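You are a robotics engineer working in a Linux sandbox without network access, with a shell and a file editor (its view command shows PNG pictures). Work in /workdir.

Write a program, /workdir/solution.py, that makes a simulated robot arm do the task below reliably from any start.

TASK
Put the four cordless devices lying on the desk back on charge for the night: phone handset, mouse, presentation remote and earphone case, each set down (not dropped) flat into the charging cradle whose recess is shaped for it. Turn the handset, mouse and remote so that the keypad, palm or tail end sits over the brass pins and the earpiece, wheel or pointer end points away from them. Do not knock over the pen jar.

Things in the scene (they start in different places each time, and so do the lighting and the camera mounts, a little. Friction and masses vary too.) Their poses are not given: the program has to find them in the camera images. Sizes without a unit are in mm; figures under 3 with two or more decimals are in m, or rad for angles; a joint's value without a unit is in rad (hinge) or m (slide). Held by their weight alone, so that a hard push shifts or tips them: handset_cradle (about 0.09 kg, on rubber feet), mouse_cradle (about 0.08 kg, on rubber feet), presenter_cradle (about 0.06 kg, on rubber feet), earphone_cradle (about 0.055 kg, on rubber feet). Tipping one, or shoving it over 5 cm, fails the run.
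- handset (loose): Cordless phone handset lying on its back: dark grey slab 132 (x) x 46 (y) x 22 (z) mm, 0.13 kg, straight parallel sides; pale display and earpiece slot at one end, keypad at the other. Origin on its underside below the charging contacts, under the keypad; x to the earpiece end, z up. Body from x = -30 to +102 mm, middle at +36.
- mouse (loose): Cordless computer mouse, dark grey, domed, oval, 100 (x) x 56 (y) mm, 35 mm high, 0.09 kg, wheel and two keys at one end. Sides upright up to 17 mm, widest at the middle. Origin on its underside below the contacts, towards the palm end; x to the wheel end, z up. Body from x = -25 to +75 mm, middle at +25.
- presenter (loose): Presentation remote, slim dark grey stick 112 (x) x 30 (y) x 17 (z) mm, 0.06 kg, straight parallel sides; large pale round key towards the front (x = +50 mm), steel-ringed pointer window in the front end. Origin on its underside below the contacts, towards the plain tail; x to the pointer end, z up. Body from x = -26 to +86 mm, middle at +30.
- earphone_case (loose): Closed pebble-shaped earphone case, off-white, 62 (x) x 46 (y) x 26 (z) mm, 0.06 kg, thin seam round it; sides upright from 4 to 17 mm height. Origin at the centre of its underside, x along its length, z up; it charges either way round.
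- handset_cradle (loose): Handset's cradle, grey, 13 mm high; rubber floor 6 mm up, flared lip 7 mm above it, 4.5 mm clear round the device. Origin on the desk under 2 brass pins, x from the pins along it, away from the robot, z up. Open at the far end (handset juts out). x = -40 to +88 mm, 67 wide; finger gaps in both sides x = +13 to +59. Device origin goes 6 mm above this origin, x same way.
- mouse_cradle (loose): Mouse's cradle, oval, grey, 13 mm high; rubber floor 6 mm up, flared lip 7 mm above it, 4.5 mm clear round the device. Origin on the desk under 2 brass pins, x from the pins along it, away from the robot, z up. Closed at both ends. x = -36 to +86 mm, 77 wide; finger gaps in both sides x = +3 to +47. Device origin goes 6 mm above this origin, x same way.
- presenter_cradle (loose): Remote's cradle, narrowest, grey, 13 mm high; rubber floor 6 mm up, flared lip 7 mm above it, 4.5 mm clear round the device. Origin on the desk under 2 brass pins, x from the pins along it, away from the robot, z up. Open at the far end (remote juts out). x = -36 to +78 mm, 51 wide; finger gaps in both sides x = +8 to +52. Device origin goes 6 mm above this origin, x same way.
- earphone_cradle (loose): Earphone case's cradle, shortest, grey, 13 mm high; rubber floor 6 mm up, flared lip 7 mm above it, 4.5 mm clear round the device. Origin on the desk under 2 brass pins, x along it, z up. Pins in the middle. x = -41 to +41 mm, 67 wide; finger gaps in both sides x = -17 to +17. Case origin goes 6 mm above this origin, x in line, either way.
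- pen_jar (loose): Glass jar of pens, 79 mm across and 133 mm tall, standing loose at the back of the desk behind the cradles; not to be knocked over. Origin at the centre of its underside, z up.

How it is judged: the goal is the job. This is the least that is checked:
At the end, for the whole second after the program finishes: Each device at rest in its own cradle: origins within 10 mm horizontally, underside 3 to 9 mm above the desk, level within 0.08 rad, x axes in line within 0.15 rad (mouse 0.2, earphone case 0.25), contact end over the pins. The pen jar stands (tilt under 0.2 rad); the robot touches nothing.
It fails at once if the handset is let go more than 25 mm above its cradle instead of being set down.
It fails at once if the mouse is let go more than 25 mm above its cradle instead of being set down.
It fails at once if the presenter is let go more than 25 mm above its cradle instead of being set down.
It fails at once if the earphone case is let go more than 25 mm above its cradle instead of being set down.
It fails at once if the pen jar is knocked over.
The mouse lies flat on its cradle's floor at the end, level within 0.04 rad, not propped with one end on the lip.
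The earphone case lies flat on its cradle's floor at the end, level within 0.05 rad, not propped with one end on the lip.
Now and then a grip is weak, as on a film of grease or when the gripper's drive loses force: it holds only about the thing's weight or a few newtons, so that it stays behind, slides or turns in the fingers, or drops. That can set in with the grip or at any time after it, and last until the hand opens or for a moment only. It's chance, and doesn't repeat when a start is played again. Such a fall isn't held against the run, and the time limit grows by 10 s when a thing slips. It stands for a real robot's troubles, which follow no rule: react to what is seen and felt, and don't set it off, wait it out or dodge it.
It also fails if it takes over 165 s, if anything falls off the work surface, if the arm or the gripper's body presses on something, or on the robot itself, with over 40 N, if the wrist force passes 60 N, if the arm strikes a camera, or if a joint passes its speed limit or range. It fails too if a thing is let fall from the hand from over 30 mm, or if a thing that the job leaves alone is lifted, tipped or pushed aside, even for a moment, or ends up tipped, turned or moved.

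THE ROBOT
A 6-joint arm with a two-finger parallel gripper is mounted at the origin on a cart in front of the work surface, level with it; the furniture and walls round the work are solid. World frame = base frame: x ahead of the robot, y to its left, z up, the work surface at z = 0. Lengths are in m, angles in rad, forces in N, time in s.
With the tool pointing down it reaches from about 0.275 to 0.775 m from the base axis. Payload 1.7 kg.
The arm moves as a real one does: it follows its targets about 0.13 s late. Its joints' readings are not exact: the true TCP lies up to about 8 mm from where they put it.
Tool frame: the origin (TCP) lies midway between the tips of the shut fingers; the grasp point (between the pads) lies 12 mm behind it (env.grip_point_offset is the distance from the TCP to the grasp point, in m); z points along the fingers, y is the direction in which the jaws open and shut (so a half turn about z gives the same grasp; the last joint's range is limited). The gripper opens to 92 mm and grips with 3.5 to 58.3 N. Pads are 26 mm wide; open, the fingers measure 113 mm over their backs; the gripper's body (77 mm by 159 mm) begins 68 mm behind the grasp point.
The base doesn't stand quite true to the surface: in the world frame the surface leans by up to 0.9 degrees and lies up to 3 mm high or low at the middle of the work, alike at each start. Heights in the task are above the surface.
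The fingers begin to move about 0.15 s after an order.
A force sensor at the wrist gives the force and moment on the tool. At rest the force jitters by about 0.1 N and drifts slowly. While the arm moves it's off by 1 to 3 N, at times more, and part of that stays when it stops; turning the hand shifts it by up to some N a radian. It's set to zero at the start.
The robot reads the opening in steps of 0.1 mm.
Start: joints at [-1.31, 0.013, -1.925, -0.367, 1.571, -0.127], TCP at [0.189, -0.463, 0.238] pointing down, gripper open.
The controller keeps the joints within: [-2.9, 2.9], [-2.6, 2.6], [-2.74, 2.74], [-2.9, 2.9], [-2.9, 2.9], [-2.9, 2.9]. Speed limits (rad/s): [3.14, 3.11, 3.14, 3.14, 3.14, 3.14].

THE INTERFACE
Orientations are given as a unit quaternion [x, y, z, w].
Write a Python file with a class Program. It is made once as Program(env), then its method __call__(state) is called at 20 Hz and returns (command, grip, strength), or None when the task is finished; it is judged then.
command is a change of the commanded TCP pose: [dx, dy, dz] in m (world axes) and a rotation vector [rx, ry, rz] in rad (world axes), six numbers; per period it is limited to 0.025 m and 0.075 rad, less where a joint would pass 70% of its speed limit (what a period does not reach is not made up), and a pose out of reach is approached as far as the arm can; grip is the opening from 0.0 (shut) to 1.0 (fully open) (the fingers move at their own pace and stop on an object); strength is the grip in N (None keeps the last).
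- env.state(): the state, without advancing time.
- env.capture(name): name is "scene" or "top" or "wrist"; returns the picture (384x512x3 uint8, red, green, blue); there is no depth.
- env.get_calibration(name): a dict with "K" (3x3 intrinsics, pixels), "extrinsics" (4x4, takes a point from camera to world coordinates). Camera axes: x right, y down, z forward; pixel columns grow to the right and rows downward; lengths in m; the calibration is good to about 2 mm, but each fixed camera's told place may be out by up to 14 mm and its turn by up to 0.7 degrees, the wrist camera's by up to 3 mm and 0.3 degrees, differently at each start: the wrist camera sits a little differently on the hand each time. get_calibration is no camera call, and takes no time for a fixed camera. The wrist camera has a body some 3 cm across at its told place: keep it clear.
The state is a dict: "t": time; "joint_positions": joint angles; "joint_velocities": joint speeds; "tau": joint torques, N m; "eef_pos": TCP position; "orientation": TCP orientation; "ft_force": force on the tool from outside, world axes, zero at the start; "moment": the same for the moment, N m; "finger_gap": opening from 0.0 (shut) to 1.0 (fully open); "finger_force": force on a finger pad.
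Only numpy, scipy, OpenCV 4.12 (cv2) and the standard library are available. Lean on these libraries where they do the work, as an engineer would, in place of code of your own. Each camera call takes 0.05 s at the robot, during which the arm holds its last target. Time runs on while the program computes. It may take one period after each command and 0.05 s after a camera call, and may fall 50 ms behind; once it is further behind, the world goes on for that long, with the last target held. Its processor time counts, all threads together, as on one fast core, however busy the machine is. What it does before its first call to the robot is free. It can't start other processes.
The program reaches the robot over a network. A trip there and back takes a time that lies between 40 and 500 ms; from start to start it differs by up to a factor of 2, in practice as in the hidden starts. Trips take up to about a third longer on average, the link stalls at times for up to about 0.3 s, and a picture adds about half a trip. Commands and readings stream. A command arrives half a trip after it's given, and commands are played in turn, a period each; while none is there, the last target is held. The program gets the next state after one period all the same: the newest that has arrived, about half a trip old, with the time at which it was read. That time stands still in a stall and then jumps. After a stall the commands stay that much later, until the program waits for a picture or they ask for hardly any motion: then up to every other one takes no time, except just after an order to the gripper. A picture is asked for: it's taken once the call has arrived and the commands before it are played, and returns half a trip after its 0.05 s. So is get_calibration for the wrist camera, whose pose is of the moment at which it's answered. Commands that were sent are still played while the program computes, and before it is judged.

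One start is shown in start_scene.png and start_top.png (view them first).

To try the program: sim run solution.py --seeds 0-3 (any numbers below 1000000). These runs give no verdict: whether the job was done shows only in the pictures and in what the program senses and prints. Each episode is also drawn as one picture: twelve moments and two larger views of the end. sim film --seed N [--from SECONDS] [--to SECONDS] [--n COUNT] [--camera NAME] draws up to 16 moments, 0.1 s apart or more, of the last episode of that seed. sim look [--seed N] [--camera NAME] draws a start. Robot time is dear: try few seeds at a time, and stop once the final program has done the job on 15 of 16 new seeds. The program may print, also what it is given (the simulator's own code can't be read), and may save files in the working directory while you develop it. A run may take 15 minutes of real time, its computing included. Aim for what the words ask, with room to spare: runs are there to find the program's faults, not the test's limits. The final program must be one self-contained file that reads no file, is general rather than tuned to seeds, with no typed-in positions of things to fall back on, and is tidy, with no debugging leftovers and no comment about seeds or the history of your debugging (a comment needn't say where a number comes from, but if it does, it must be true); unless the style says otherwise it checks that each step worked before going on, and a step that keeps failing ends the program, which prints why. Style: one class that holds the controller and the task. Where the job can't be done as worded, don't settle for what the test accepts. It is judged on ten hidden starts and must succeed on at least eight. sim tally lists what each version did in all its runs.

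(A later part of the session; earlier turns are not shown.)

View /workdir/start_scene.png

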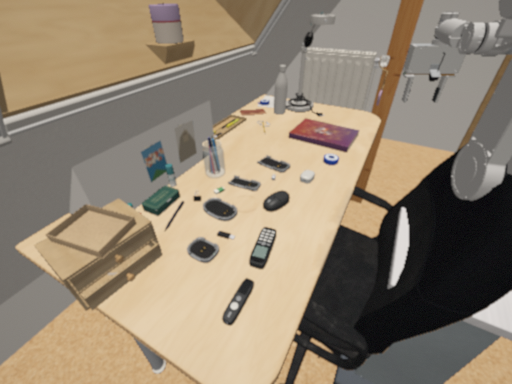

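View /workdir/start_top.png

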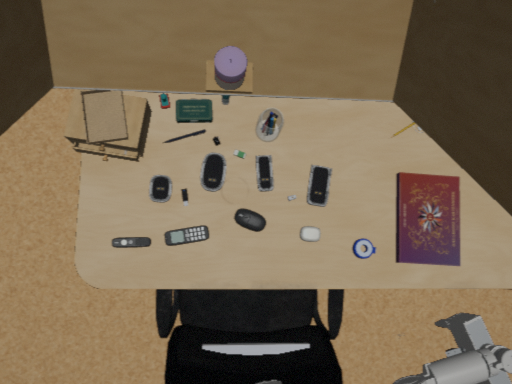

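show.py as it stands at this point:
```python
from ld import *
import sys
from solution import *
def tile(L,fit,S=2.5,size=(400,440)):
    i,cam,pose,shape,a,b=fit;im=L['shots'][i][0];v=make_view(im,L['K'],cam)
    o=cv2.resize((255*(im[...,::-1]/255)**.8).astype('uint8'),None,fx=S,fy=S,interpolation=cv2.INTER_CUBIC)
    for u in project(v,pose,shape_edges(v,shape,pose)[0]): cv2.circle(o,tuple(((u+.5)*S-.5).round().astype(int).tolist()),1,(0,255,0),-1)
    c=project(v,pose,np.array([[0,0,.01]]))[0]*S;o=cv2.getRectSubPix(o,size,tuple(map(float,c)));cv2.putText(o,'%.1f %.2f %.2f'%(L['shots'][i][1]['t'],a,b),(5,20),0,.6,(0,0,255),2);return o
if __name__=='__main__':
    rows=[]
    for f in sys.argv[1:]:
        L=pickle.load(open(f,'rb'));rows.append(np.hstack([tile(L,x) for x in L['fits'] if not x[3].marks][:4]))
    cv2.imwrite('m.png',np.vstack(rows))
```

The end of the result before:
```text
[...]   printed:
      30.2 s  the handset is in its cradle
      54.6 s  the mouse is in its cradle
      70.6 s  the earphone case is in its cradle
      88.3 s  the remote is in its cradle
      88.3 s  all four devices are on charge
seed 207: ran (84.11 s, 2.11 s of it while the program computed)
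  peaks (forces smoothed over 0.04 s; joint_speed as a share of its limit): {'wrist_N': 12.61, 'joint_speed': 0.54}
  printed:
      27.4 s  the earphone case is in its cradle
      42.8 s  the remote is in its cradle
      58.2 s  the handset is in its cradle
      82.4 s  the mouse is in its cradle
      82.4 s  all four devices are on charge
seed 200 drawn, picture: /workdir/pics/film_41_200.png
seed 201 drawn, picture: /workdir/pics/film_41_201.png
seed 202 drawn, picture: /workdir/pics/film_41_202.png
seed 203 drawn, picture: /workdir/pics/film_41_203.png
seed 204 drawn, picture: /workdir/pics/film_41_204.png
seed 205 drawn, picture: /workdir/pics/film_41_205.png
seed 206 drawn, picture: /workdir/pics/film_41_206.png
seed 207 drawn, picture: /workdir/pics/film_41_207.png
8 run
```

```bash
cd /workdir; sim film --seed 207 --from 58 --to 74 --n 12 --camera wrist; sim film --seed 206 --from 30 --to 46 --n 12 --camera wrist
```

```text
picture: /workdir/pics/part_0_207.png
picture: /workdir/pics/part_1_206.png
```

View /workdir/pics/part_0_207.png

View /workdir/pics/part_1_206.png

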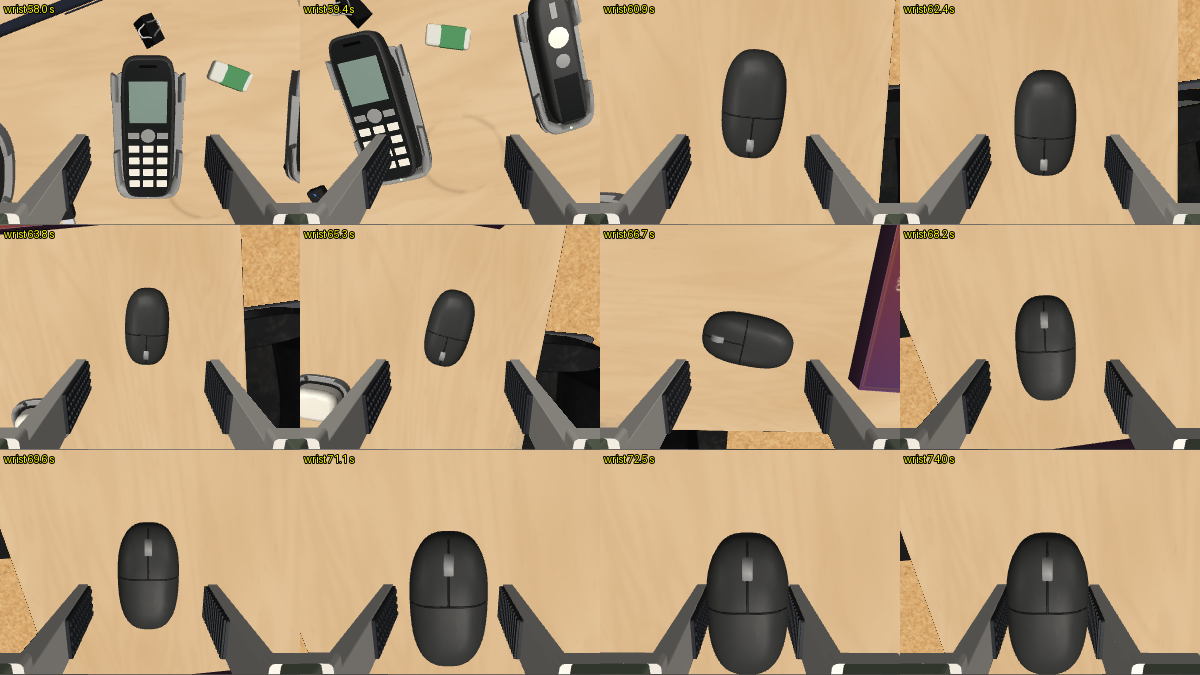

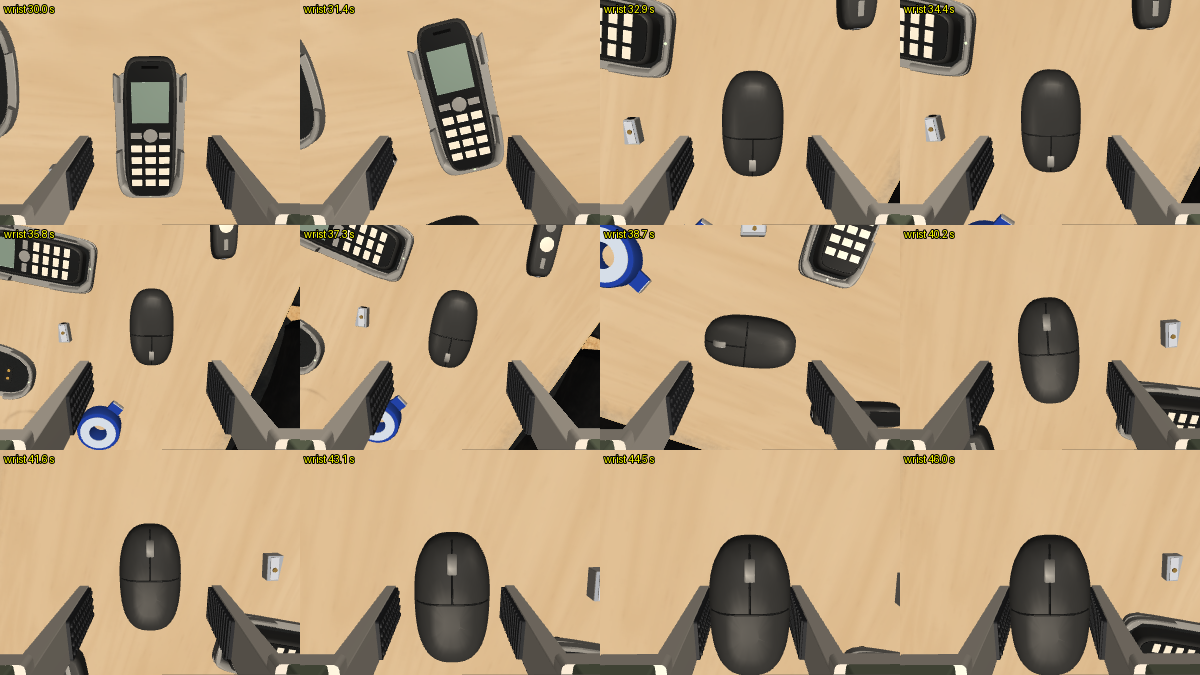

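```bash
cd /workdir; cat > t9.py <<'E'
from show import *
import glob
D=make_devices();m=D[1]
class Env:
    def state(s): return s.st
for f in sorted(glob.glob('d/r_*')):
    L=pickle.load(open(f,'rb'));e=Env();e.st=L['tr'][0][0];P=Program(e);P.K=L['K'];P.mount=L['mount']
    for i,cam,pose,sh,a,b in L['fits']:
        if len(sh.marks)==1 and a>.9:
            P.state=L['shots'][i][1];v=P.wrist_view(L['shots'][i][0],P.hand(),P.gap())
            g=locate(v,m.shape,pose@HALF_TURN,.025,NEAR_TURNS,True);h=locate(v,m.shape,pose@HALF_TURN,.025,np.r_[NEAR_TURNS,NEAR_TURNS+np.pi],True)
            print('%.2f %.2f'%(g.support,g.mark_support),credible(g),'| both: %.2f %.2f %.2f'%(h.support,h.mark_support,wrap(heading(h.pose)-heading(pose))));break
E
python3 t9.py
```

```text
0.91 0.00 False | both: 0.98 0.83 -0.00
0.91 0.00 False | both: 1.00 1.00 -0.00
0.91 0.00 False | both: 1.00 1.00 0.00
0.91 0.00 False | both: 1.00 1.00 -0.00
0.91 0.00 False | both: 1.00 1.00 -0.00
0.91 0.00 False | both: 0.99 0.92 -0.00
0.91 0.00 False | both: 0.99 0.92 0.00
0.91 0.00 False | both: 0.98 0.83 -0.00
0.91 0.00 False | both: 1.00 1.00 0.00
0.91 0.00 False | both: 1.00 1.00 0.00
0.91 0.00 False | both: 1.00 1.00 0.00
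0.91 0.00 False | both: 0.98 0.83 -0.00
0.91 0.00 False | both: 0.98 0.83 -0.00
0.91 0.00 False | both: 0.99 0.92 -0.00
0.91 0.00 False | both: 1.00 1.00 -0.00
0.91 0.00 False | both: 0.98 0.83 0.00
0.90 0.00 False | both: 0.98 0.83 0.00
0.91 0.00 False | both: 0.98 0.83 0.00
```

```bash
cd /workdir; sim run solution.py --seeds 208-215 | grep -v -E "is in its cradle|printed"; md5sum solution.py; python3 -c "
import cv2,numpy as np,glob
I=[]
for s in range(200,216):
    im=cv2.imread(sorted(glob.glob('pics/film_*_%d.png'%s))[-1]);t=im[675:,600:][110:350,110:470];t=cv2.resize(t,None,fx=1.4,fy=1.4,interpolation=cv2.INTER_CUBIC)
    w=cv2.resize(im[675:,:600][40:450,180:420],None,fx=.4,fy=.4,interpolation=cv2.INTER_AREA);t[-w.shape[0]:,-w.shape[1]:]=w;cv2.putText(t,str(s),(5,325),0,.8,(0,0,255),2);I.append(t)
cv2.imwrite('m.png',np.vstack([np.hstack(I[i:i+4]) for i in range(0,16,4)]))"; sim tally | tail -12
```

View /workdir/m.png

```text
seed 208: ran (117.28 s, 8.14 s of it while the program computed)
  peaks (forces smoothed over 0.04 s; joint_speed as a share of its limit): {'wrist_N': 13.63, 'joint_speed': 0.45}
       0.3 s  looking over the desk with the wrist camera
      42.8 s  the earphone case slipped out of the hand
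     115.5 s  all four devices are on charge
seed 209: ran (86.2 s, 1.67 s of it while the program computed)
  peaks (forces smoothed over 0.04 s; joint_speed as a share of its limit): {'wrist_N': 7.07, 'joint_speed': 0.59}
      84.4 s  all four devices are on charge
seed 210: ran (87.61 s, 1.67 s of it while the program computed)
  peaks (forces smoothed over 0.04 s; joint_speed as a share of its limit): {'wrist_N': 6.26, 'joint_speed': 0.57}
      85.8 s  all four devices are on charge
seed 211: ran (82.53 s, 1.81 s of it while the program computed)
  peaks (forces smoothed over 0.04 s; joint_speed as a share of its limit): {'wrist_N': 12.67, 'joint_speed': 0.55}
      80.8 s  all four devices are on charge
seed 212: ran (77.91 s, 1.69 s of it while the program computed)
  peaks (forces smoothed over 0.04 s; joint_speed as a share of its limit): {'wrist_N': 9.39, 'joint_speed': 0.49}
      76.2 s  all four devices are on charge
seed 213: ran (83.87 s, 1.8 s of it while the program computed)
  peaks (forces smoothed over 0.04 s; joint_speed as a share of its limit): {'wrist_N': 6.57, 'joint_speed': 0.54}
      82.0 s  all four devices are on charge
seed 214: ran (77.95 s, 1.89 s of it while the program computed)
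  peaks (forces smoothed over 0.04 s; joint_speed as a share of its limit): {'wrist_N': 7.34, 'joint_speed': 0.53}
      76.3 s  all four devices are on charge
seed 215: ran (80.89 s, 1.81 s of it while the program computed)
  peaks (forces smoothed over 0.04 s; joint_speed as a share of its limit): {'wrist_N': 8.3, 'joint_speed': 0.54}
      79.2 s  all four devices are on charge
seed 208 drawn, picture: /workdir/pics/film_49_208.png
seed 209 drawn, picture: /workdir/pics/film_49_209.png
seed 210 drawn, picture: /workdir/pics/film_49_210.png
seed 211 drawn, picture: /workdir/pics/film_49_211.png
seed 212 drawn, picture: /workdir/pics/film_49_212.png
seed 213 drawn, picture: /workdir/pics/film_49_213.png
seed 214 drawn, picture: /workdir/pics/film_49_214.png
seed 215 drawn, picture: /workdir/pics/film_49_215.png
8 run
f83433ffe8c31e5dbf8e5eff99773f28  solution.py
version 3, probe2.py: 10 runs, on seeds 1-10; peak wrist force 2 N, highest fall 0 mm, largest shift of a thing to be left alone 0 mm
version 4, probe3.py: 1 runs, on seeds 0; peak wrist force 1 N, highest fall 0 mm, largest shift of a thing to be left alone 0 mm
version 5, probe4.py: 1 runs, on seeds 0; peak wrist force 9 N, highest fall 0 mm, largest shift of a thing to be left alone 0 mm
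version 6, dev.py: 1 runs, on seeds 1; peak wrist force 8 N, highest fall 0 mm, largest shift of a thing to be left alone 0 mm
version 7, dev.py: 6 runs, on seeds 2-7; peak wrist force 9 N, highest fall 0 mm, largest shift of a thing to be left alone 0 mm
version 8, devi.py: 3 runs, on seeds 8-10; peak wrist force 6 N, highest fall 3 mm, largest shift of a thing to be left alone 0 mm
version 9, devi.py: 3 runs, on seeds 8-10; peak wrist force 22 N, highest fall 30 mm, largest shift of a thing to be left alone 0 mm
version 10, devi.py: 2 runs, on seeds 11-12; peak wrist force 9 N, highest fall 4 mm, largest shift of a thing to be left alone 0 mm
version 11, devi.py: 1 runs, on seeds 8; peak wrist force 15 N, highest fall 9 mm, largest shift of a thing to be left alone 0 mm
version 12, devi.py: 1 runs, on seeds 10; peak wrist force 6 N, highest fall 7 mm, largest shift of a thing to be left alone 0 mm
version 13, dev.py: 2 runs, on seeds 100,113; peak wrist force 7 N, highest fall 0 mm, largest shift of a thing to be left alone 0 mm
version 14, solution.py as it stands: 16 runs, on seeds 200-215; peak wrist force 14 N, highest fall 37 mm, largest shift of a thing to be left alone 0 mm
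```

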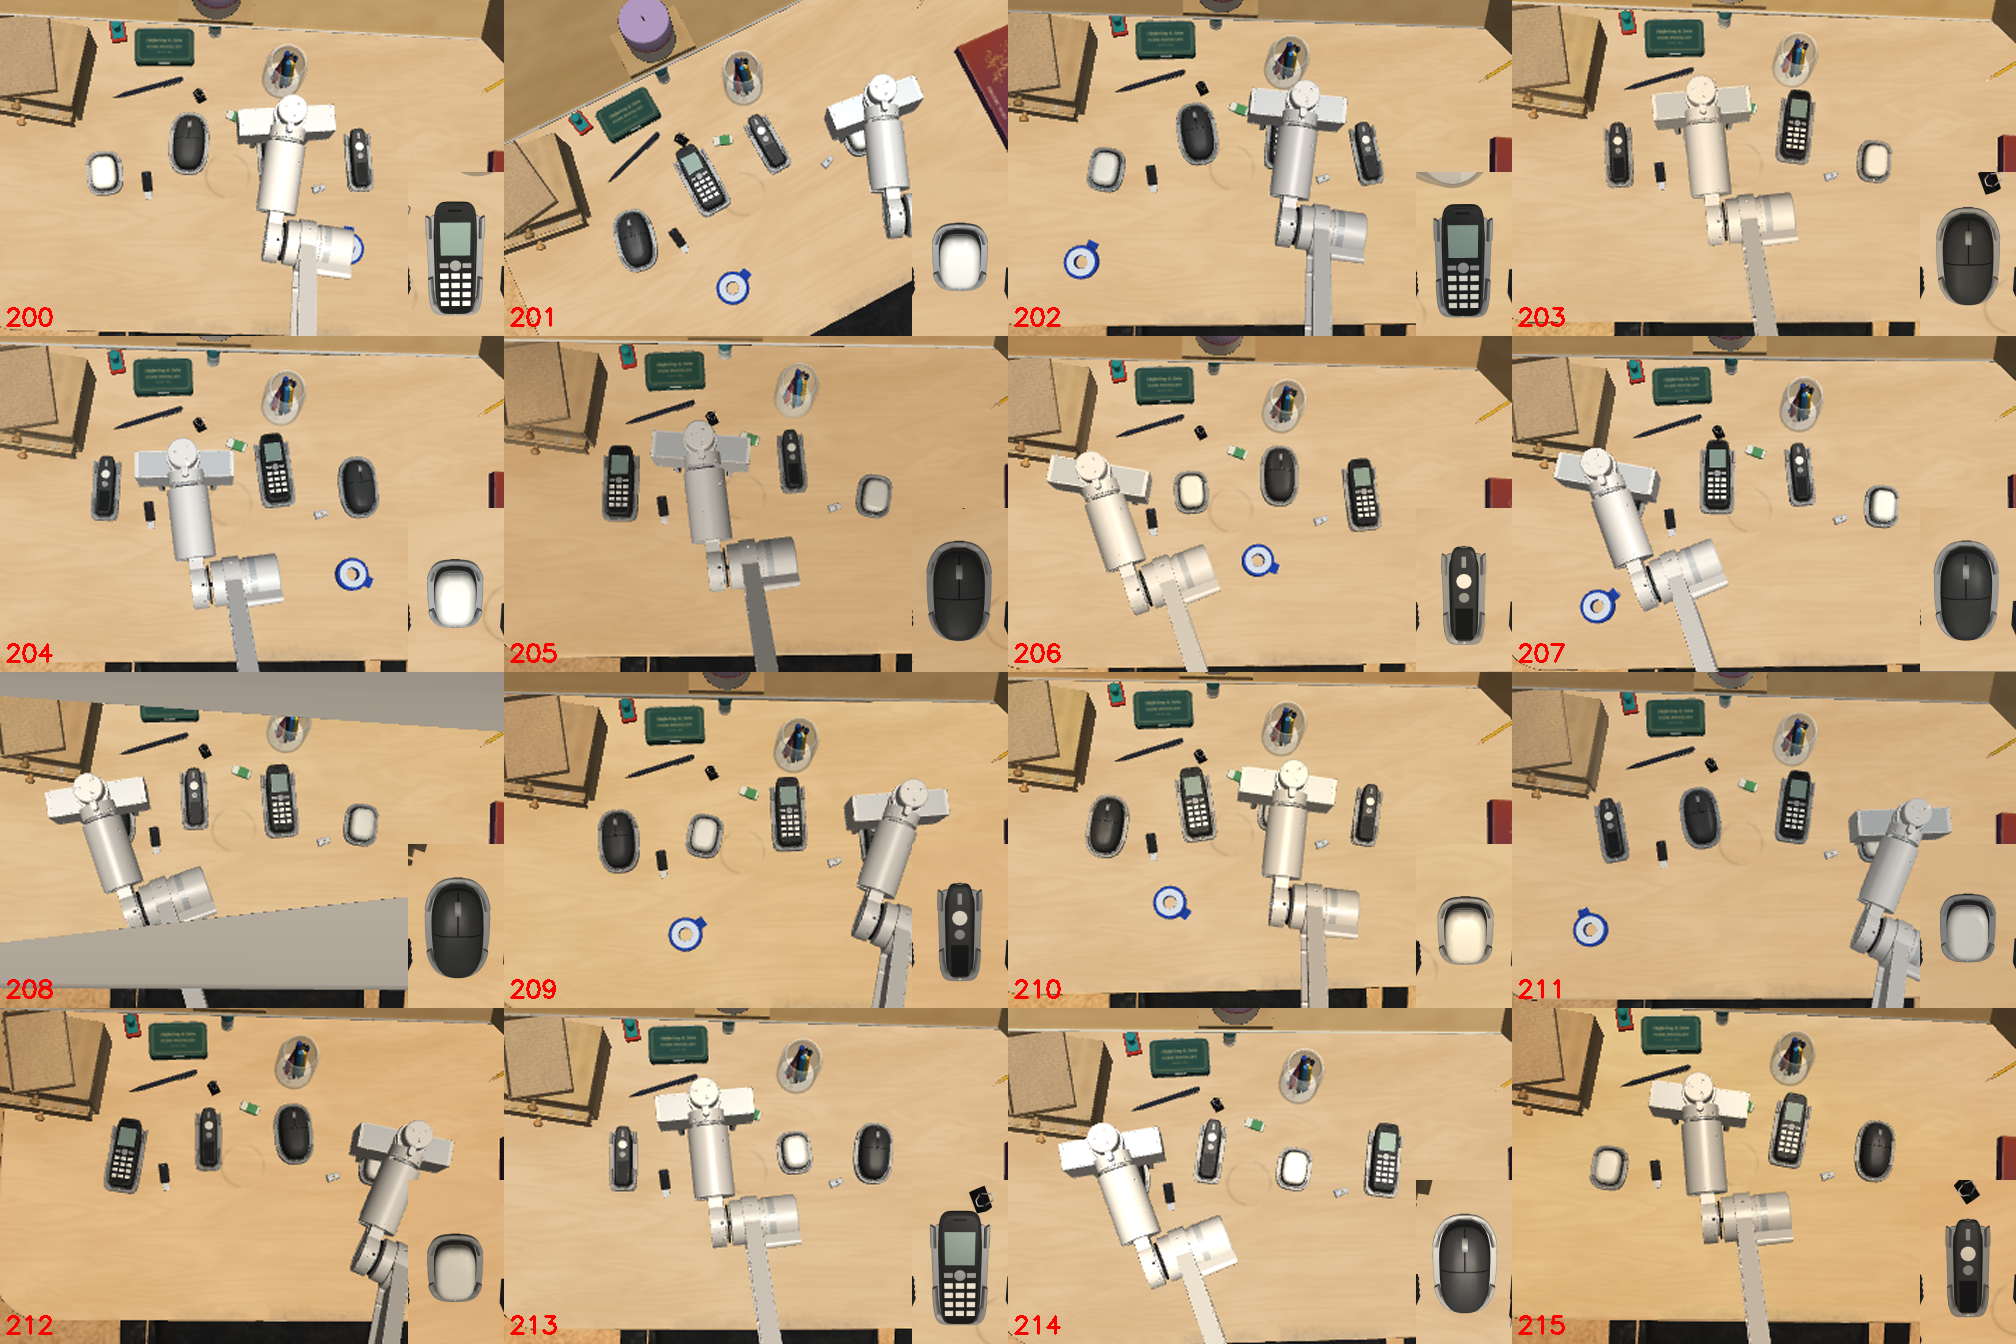

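```bash
cd /workdir; md5sum solution.py; sim tally | head -4; a=$(sim film --seed 200 --from 48.6 --to 51.4 --n 12 --camera wrist | awk '{print $2}'); b=$(sim film --seed 201 --from 19.5 --to 23.3 --n 12 --camera wrist| awk '{print $2}'); c=$(sim film --seed 201 --from 80 --to 83 --n 12 --camera wrist| awk '{print $2}'); d=$(sim film --seed 208 --from 39.5 --to 43.1 --n 12 --camera wrist| awk '{print $2}'); python3 -c "
import cv2,numpy as np
I=[cv2.resize(cv2.imread(f),(1000,562),interpolation=cv2.INTER_AREA) for f in '$a $b $c $d'.split()]
cv2.imwrite('m.png',np.vstack([np.hstack(I[:2]),np.hstack(I[2:])]))"
```

View /workdir/m.png

```text
f83433ffe8c31e5dbf8e5eff99773f28  solution.py
versions 1-2: 2 runs
version 3, probe2.py: 10 runs, on seeds 1-10; peak wrist force 2 N, highest fall 0 mm, largest shift of a thing to be left alone 0 mm
version 4, probe3.py: 1 runs, on seeds 0; peak wrist force 1 N, highest fall 0 mm, largest shift of a thing to be left alone 0 mm
version 5, probe4.py: 1 runs, on seeds 0; peak wrist force 9 N, highest fall 0 mm, largest shift of a thing to be left alone 0 mm
```

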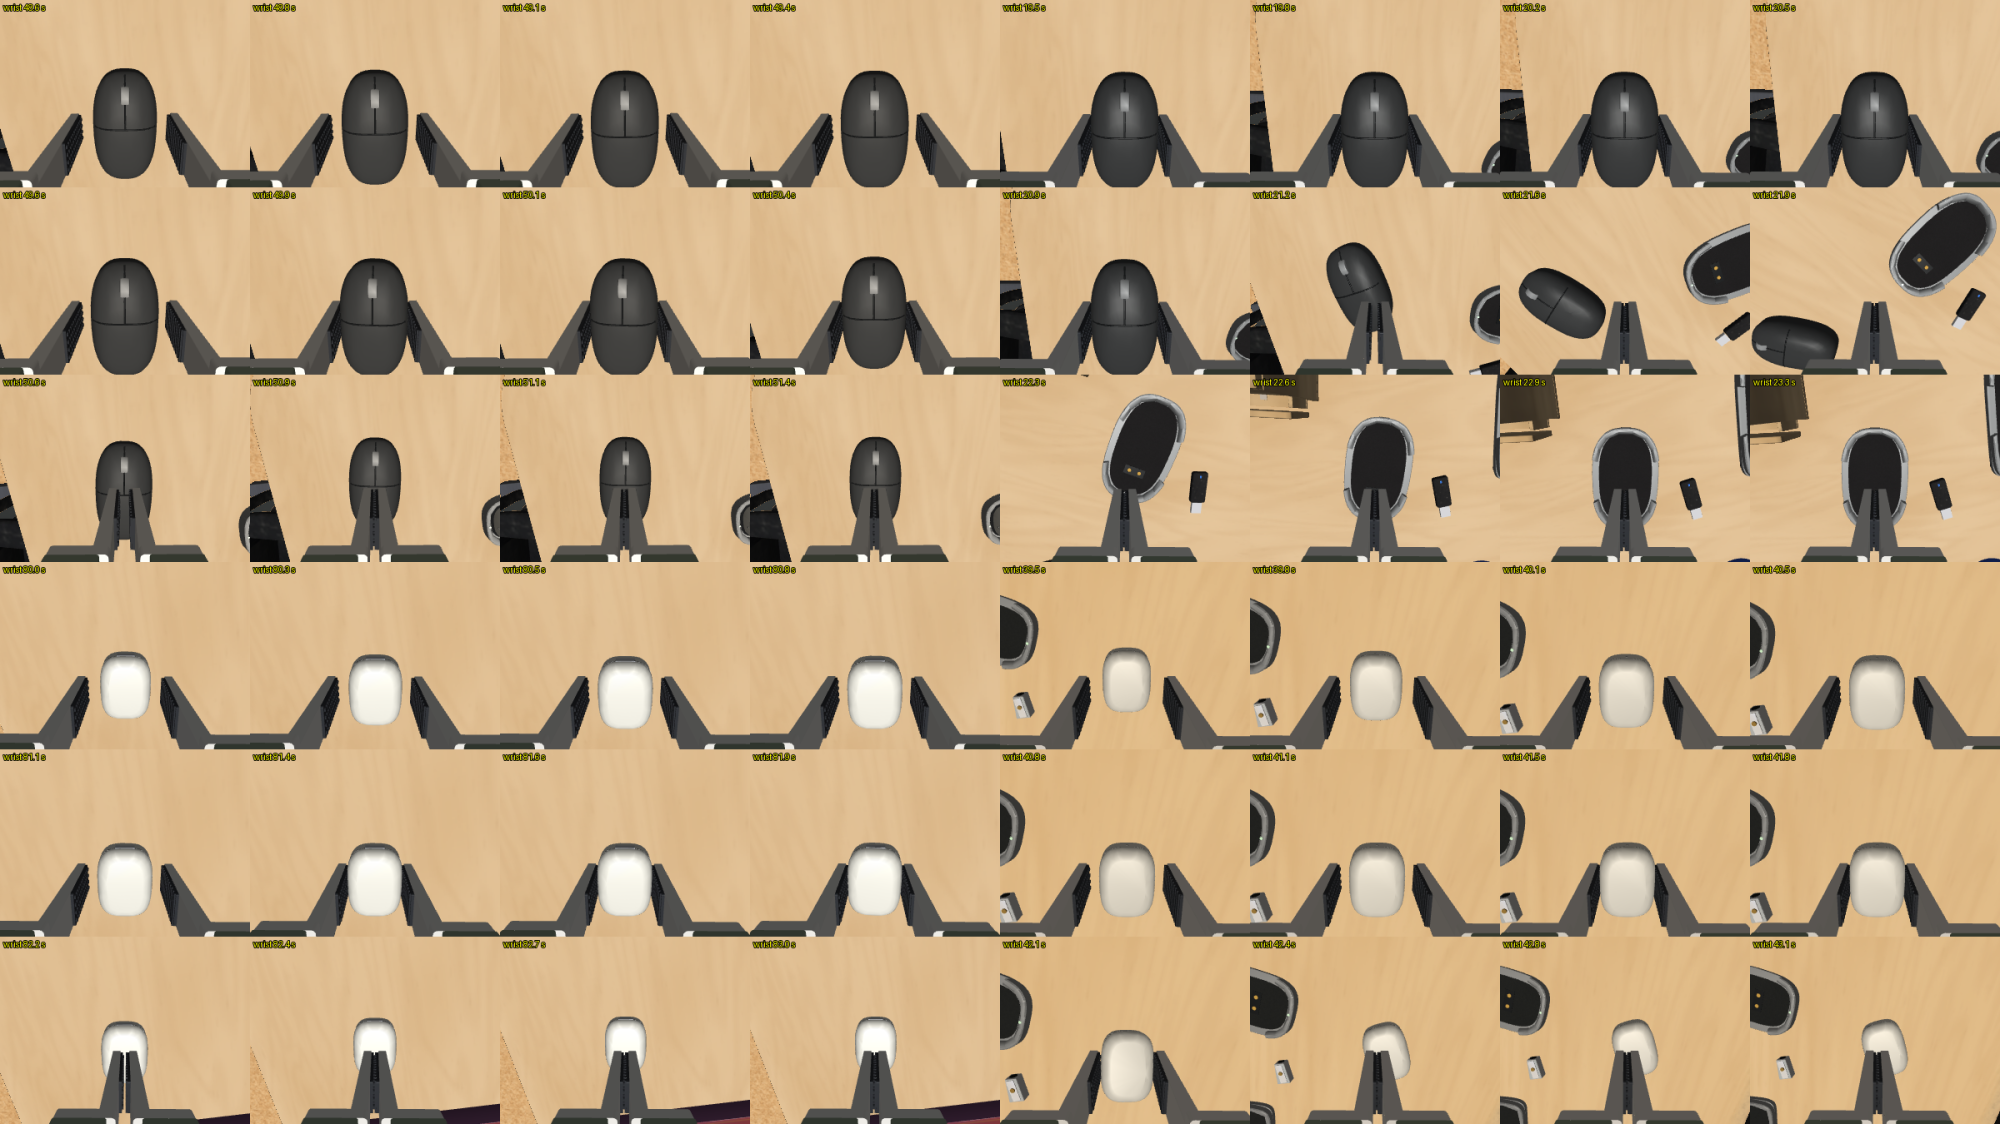

